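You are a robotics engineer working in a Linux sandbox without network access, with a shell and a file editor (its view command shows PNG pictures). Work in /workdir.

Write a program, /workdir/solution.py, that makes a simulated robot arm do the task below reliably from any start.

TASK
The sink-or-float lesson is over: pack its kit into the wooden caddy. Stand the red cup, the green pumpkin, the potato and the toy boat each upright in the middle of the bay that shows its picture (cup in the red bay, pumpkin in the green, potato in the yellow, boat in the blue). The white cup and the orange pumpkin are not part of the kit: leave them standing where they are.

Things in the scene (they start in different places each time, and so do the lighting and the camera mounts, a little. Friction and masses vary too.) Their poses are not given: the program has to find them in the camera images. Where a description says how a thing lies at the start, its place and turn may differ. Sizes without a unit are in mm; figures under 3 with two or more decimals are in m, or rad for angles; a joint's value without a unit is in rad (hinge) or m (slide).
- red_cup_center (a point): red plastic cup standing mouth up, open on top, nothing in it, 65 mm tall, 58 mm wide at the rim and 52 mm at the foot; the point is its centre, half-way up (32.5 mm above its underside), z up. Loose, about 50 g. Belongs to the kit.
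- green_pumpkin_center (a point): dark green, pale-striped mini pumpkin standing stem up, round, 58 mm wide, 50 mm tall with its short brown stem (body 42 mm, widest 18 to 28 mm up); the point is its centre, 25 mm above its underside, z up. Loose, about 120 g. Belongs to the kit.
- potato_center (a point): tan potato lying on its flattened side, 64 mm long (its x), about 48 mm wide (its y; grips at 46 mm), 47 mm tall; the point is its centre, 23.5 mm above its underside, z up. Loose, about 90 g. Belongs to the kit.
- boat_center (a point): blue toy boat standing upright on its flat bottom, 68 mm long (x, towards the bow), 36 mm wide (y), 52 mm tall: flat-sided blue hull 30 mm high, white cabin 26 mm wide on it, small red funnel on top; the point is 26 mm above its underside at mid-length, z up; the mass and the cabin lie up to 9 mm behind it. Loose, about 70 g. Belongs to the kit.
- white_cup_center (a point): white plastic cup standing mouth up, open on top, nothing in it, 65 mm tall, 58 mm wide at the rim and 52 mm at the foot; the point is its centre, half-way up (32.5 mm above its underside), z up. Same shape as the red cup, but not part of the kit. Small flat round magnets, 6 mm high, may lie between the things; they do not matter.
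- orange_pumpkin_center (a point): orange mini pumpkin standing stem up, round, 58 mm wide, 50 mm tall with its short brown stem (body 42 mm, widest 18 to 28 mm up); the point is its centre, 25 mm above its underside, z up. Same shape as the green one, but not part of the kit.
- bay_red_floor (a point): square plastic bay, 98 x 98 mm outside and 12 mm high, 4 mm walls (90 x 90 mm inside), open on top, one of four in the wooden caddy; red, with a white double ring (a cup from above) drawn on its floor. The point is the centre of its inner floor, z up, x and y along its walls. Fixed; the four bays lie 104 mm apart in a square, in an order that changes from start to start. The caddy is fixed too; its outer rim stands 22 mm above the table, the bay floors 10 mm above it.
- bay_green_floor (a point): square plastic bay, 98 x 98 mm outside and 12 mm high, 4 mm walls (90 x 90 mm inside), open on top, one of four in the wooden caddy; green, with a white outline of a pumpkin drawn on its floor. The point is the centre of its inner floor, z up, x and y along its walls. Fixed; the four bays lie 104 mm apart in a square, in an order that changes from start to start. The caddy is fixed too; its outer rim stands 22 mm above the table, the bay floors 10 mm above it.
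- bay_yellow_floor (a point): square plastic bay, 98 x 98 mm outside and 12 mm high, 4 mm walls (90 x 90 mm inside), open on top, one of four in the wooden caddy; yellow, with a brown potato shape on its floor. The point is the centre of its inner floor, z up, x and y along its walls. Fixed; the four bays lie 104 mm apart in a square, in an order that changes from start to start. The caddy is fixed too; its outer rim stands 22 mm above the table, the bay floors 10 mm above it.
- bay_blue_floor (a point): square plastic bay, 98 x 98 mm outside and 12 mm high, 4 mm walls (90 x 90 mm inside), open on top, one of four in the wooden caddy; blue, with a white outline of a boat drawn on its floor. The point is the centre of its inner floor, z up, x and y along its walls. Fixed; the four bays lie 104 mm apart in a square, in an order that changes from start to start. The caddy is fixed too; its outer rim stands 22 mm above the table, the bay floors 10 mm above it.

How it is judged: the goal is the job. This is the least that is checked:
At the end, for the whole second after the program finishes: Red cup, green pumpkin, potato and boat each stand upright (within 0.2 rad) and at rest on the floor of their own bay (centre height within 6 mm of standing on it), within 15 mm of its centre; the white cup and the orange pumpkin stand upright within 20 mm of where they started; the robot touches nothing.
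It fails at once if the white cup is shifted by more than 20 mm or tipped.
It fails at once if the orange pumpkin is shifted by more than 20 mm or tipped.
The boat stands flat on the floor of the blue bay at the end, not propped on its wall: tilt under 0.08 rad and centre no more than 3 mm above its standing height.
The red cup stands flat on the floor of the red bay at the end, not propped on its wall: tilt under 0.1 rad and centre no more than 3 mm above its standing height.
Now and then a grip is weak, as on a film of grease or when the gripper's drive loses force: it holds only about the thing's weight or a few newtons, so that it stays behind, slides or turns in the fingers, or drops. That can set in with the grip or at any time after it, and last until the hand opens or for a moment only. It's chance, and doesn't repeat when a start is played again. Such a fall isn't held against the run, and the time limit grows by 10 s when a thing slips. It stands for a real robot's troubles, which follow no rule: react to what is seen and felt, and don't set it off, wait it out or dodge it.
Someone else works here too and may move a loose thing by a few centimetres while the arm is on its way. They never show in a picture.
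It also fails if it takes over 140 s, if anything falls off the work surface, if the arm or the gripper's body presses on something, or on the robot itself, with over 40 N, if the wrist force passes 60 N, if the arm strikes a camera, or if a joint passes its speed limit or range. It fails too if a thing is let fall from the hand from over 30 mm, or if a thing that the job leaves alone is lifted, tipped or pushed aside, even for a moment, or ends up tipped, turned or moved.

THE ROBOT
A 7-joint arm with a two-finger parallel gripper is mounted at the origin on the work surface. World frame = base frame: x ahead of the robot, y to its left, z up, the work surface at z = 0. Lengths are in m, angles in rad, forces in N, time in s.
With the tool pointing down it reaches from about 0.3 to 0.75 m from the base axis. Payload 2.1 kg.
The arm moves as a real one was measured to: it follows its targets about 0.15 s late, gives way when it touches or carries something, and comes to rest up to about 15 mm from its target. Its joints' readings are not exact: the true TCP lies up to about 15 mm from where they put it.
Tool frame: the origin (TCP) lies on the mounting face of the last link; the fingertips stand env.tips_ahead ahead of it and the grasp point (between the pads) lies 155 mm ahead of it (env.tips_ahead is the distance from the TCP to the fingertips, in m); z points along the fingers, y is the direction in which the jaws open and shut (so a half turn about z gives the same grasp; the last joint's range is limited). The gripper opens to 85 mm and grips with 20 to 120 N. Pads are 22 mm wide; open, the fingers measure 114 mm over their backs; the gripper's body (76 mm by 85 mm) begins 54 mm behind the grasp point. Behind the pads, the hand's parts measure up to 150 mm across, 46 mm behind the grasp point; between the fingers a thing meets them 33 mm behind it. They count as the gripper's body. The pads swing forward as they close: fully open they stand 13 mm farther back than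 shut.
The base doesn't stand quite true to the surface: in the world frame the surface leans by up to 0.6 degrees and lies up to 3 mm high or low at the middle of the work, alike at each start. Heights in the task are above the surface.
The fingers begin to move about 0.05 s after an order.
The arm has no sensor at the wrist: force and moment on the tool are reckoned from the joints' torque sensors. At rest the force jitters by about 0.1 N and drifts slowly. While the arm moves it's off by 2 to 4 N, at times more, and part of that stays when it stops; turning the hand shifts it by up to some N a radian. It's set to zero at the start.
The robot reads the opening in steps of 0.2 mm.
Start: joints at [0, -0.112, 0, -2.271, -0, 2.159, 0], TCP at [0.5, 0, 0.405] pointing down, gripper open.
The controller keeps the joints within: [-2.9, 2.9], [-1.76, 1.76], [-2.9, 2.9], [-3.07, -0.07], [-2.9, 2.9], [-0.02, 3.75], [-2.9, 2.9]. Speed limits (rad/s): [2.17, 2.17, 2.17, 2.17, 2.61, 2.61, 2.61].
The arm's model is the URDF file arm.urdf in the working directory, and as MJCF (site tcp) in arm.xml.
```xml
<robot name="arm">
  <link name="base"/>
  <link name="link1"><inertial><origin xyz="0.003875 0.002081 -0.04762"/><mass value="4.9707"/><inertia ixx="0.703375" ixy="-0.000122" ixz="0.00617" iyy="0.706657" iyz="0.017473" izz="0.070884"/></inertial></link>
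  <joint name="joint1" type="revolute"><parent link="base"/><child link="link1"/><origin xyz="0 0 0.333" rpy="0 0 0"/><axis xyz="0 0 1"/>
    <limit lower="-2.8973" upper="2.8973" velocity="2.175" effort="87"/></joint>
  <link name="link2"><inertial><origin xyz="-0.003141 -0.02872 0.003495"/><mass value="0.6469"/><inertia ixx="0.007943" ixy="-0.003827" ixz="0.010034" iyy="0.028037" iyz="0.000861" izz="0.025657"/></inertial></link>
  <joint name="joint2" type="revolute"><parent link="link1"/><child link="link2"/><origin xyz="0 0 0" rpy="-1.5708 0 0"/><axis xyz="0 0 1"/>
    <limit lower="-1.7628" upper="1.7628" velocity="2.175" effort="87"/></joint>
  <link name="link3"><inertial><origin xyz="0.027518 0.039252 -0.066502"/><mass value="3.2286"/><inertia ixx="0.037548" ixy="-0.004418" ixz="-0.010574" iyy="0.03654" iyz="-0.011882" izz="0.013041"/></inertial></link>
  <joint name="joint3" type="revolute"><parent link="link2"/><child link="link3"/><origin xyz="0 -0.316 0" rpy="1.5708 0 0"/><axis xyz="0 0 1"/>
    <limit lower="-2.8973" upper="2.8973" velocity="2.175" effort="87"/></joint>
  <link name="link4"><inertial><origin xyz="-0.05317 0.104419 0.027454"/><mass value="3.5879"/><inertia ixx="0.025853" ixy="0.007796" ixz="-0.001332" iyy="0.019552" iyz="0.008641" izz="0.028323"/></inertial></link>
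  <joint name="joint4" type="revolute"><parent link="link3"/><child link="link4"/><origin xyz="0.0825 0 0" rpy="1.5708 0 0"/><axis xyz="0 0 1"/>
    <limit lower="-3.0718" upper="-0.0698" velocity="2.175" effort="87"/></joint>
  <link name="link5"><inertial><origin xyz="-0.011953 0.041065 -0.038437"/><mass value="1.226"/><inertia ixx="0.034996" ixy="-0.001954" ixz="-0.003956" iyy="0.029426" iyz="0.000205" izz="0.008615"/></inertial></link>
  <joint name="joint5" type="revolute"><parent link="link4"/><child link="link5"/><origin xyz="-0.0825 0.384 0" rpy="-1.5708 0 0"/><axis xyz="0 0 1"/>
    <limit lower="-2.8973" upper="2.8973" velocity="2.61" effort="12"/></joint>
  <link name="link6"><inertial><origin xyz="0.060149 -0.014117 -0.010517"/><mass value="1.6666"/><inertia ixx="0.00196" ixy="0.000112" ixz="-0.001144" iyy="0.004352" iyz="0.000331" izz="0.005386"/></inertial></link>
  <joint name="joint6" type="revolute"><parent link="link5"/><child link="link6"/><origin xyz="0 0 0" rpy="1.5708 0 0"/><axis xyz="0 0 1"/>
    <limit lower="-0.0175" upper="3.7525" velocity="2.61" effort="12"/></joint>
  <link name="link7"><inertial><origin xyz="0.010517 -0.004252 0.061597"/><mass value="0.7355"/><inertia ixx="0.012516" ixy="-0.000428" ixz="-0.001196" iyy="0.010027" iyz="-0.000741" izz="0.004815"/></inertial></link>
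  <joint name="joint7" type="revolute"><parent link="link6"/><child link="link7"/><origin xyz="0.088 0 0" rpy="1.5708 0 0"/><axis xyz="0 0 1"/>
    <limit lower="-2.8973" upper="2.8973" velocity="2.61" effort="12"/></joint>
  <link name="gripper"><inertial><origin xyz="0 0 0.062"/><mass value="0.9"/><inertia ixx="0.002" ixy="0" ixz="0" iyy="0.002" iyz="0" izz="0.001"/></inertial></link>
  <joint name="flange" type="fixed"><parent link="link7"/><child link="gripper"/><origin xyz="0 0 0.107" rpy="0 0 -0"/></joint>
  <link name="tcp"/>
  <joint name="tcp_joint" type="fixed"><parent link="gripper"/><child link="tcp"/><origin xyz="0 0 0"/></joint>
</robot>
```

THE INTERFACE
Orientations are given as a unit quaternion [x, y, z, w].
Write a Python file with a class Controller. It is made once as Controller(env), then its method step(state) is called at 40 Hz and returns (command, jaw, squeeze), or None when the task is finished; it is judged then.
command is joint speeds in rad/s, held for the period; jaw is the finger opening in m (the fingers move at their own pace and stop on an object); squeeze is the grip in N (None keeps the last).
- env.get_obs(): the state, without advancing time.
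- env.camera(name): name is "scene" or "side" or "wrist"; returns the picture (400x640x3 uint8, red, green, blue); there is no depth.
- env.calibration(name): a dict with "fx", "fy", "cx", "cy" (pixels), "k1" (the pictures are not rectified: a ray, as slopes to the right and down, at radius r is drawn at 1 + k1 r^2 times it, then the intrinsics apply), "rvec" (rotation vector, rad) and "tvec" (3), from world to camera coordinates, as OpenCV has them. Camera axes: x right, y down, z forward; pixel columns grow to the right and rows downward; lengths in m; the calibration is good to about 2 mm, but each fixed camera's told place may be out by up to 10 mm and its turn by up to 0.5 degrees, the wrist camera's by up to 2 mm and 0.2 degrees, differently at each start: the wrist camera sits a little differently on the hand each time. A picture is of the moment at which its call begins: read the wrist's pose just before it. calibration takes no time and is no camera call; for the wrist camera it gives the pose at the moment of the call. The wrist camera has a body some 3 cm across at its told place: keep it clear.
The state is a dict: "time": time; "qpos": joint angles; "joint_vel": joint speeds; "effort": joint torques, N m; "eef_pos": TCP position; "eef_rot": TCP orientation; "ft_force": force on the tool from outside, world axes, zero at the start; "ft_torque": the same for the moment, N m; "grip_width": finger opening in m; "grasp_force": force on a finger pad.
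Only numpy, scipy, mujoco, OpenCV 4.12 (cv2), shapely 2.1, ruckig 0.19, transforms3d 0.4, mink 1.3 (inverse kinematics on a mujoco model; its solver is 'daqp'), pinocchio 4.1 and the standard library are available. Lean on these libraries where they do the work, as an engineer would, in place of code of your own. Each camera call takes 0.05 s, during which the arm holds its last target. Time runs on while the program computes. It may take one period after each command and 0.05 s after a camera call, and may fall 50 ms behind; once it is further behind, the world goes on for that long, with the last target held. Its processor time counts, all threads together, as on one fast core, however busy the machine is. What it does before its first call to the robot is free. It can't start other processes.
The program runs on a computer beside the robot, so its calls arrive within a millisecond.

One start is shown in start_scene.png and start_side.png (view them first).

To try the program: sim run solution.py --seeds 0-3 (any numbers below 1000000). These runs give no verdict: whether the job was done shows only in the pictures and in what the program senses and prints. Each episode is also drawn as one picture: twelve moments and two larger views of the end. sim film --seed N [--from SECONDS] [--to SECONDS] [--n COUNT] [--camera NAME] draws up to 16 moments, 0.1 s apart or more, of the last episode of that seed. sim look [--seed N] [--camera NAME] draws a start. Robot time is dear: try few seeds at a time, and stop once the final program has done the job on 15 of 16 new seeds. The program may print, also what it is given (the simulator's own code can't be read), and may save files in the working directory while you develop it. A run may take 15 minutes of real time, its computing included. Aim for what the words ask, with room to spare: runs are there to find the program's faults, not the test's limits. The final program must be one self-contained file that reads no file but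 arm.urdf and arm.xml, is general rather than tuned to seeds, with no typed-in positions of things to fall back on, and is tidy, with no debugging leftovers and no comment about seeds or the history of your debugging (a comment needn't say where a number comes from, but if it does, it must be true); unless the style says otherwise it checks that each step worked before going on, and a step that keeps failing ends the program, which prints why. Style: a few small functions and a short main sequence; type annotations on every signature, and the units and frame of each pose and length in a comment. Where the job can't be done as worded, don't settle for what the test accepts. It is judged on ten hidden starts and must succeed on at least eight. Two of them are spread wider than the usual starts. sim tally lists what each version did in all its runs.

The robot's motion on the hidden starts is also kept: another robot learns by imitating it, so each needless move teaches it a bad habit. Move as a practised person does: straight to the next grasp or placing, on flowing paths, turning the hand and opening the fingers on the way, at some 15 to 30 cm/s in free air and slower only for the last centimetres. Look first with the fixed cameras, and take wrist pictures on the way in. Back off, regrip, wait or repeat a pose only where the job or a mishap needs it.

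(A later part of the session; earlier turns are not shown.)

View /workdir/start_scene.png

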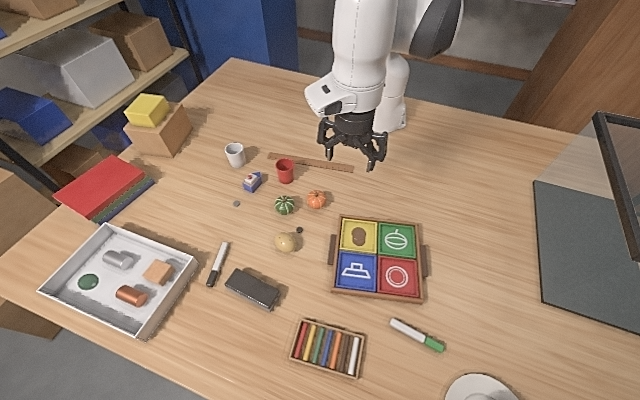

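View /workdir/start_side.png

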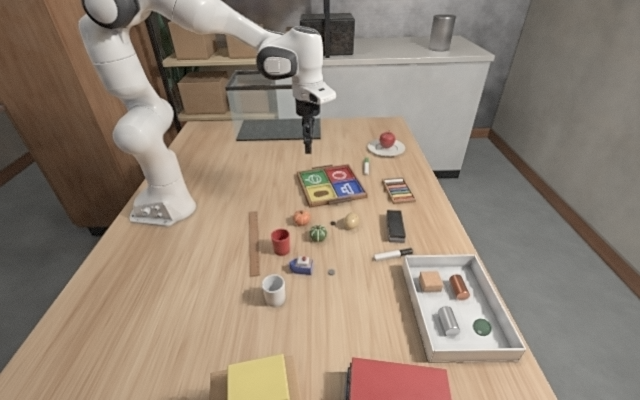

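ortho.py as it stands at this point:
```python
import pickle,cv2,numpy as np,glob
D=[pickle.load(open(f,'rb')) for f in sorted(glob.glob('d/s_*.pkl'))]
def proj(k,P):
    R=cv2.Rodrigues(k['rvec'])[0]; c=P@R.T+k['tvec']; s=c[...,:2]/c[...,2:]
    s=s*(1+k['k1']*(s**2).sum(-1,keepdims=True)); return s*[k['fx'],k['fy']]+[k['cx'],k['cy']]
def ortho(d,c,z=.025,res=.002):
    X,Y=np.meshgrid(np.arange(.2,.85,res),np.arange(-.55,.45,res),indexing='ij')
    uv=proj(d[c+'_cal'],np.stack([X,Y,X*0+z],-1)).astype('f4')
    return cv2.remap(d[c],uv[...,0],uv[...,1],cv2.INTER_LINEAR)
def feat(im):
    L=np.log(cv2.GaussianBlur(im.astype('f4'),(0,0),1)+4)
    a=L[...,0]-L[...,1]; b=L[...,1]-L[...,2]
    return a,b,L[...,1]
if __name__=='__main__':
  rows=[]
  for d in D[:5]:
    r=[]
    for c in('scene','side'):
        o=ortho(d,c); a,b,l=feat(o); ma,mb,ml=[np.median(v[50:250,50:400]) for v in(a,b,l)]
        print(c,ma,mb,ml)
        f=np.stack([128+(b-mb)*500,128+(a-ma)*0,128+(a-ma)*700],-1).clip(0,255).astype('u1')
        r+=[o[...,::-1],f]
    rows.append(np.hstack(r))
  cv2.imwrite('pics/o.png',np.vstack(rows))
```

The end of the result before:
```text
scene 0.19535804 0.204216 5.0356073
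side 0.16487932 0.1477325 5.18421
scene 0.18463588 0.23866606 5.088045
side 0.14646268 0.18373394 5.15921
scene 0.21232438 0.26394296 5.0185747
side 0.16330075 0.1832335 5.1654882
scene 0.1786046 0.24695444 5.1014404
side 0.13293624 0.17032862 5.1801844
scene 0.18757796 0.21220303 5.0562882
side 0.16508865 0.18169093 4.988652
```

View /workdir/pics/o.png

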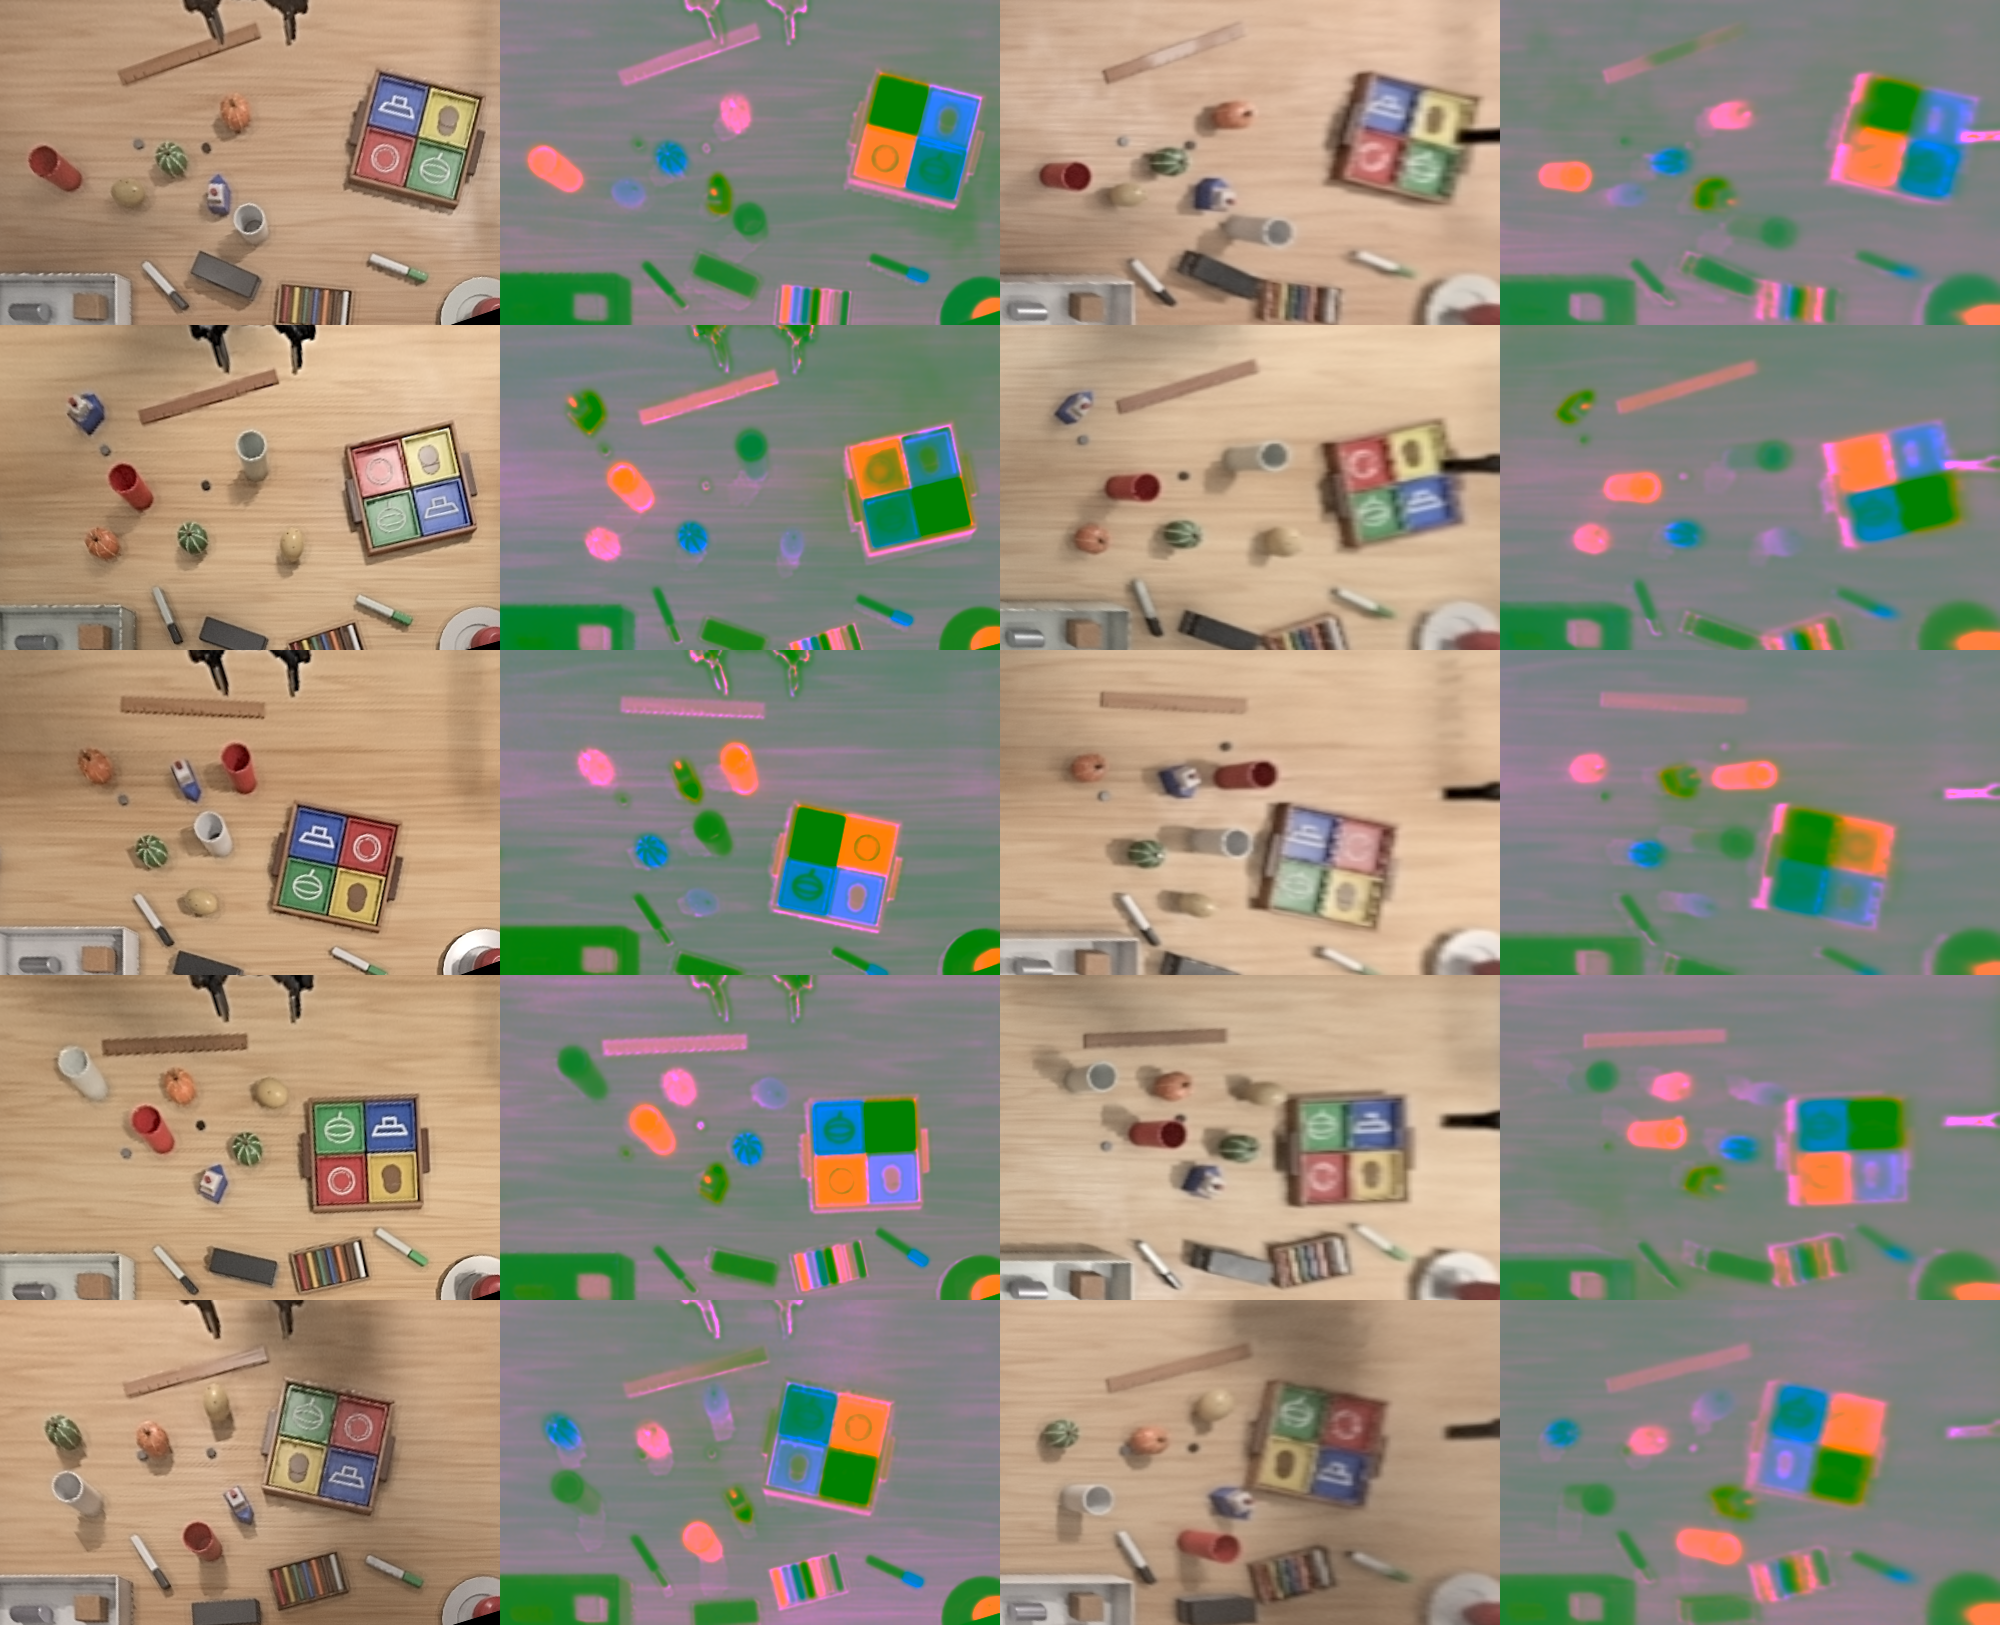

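```bash
cd /workdir; cat > w.py <<'E'
from ortho import *
rows=[]
for d in [D[i] for i in (0,1,3,4,7)]:
    o=d['wrist'];a,b,l=feat(o); ma,mb,ml=[np.median(v[:280]) for v in(a,b,l)]
    print(ma,mb)
    f=np.stack([128+(b-mb)*500,128+(a-ma)*0,128+(a-ma)*700],-1).clip(0,255).astype('u1')
    y=(b-a*mb/ma)
    rows.append(np.hstack([o[...,::-1],f,cv2.cvtColor((100+y*700).clip(0,255).astype('u1'),cv2.COLOR_GRAY2BGR)]))
cv2.imwrite('pics/o.png',np.vstack(rows))
cr=[(2,95,125),(5,175,160),(8,245,120),(4,245,280),(9,305,300),(10,40,190),(3,300,90),(4,172,75),(7,310,225),(2,215,118),(6,100,135),(6,300,215)]
t=[cv2.resize(cv2.getRectSubPix(D[i]['wrist'],(120,120),(x,y)),None,fx=4,fy=4,interpolation=cv2.INTER_CUBIC)[...,::-1] for i,x,y in cr]
cv2.imwrite('pics/z.png',np.vstack([np.hstack(t[i:i+4]) for i in (0,4,8)]))
E
python w.py
```

View /workdir/pics/o.png

View /workdir/pics/z.png

```text
0.17095518 0.19053316
0.16144848 0.21874666
0.14687324 0.20642614
0.1575489 0.19984102
0.146142 0.21140814
```

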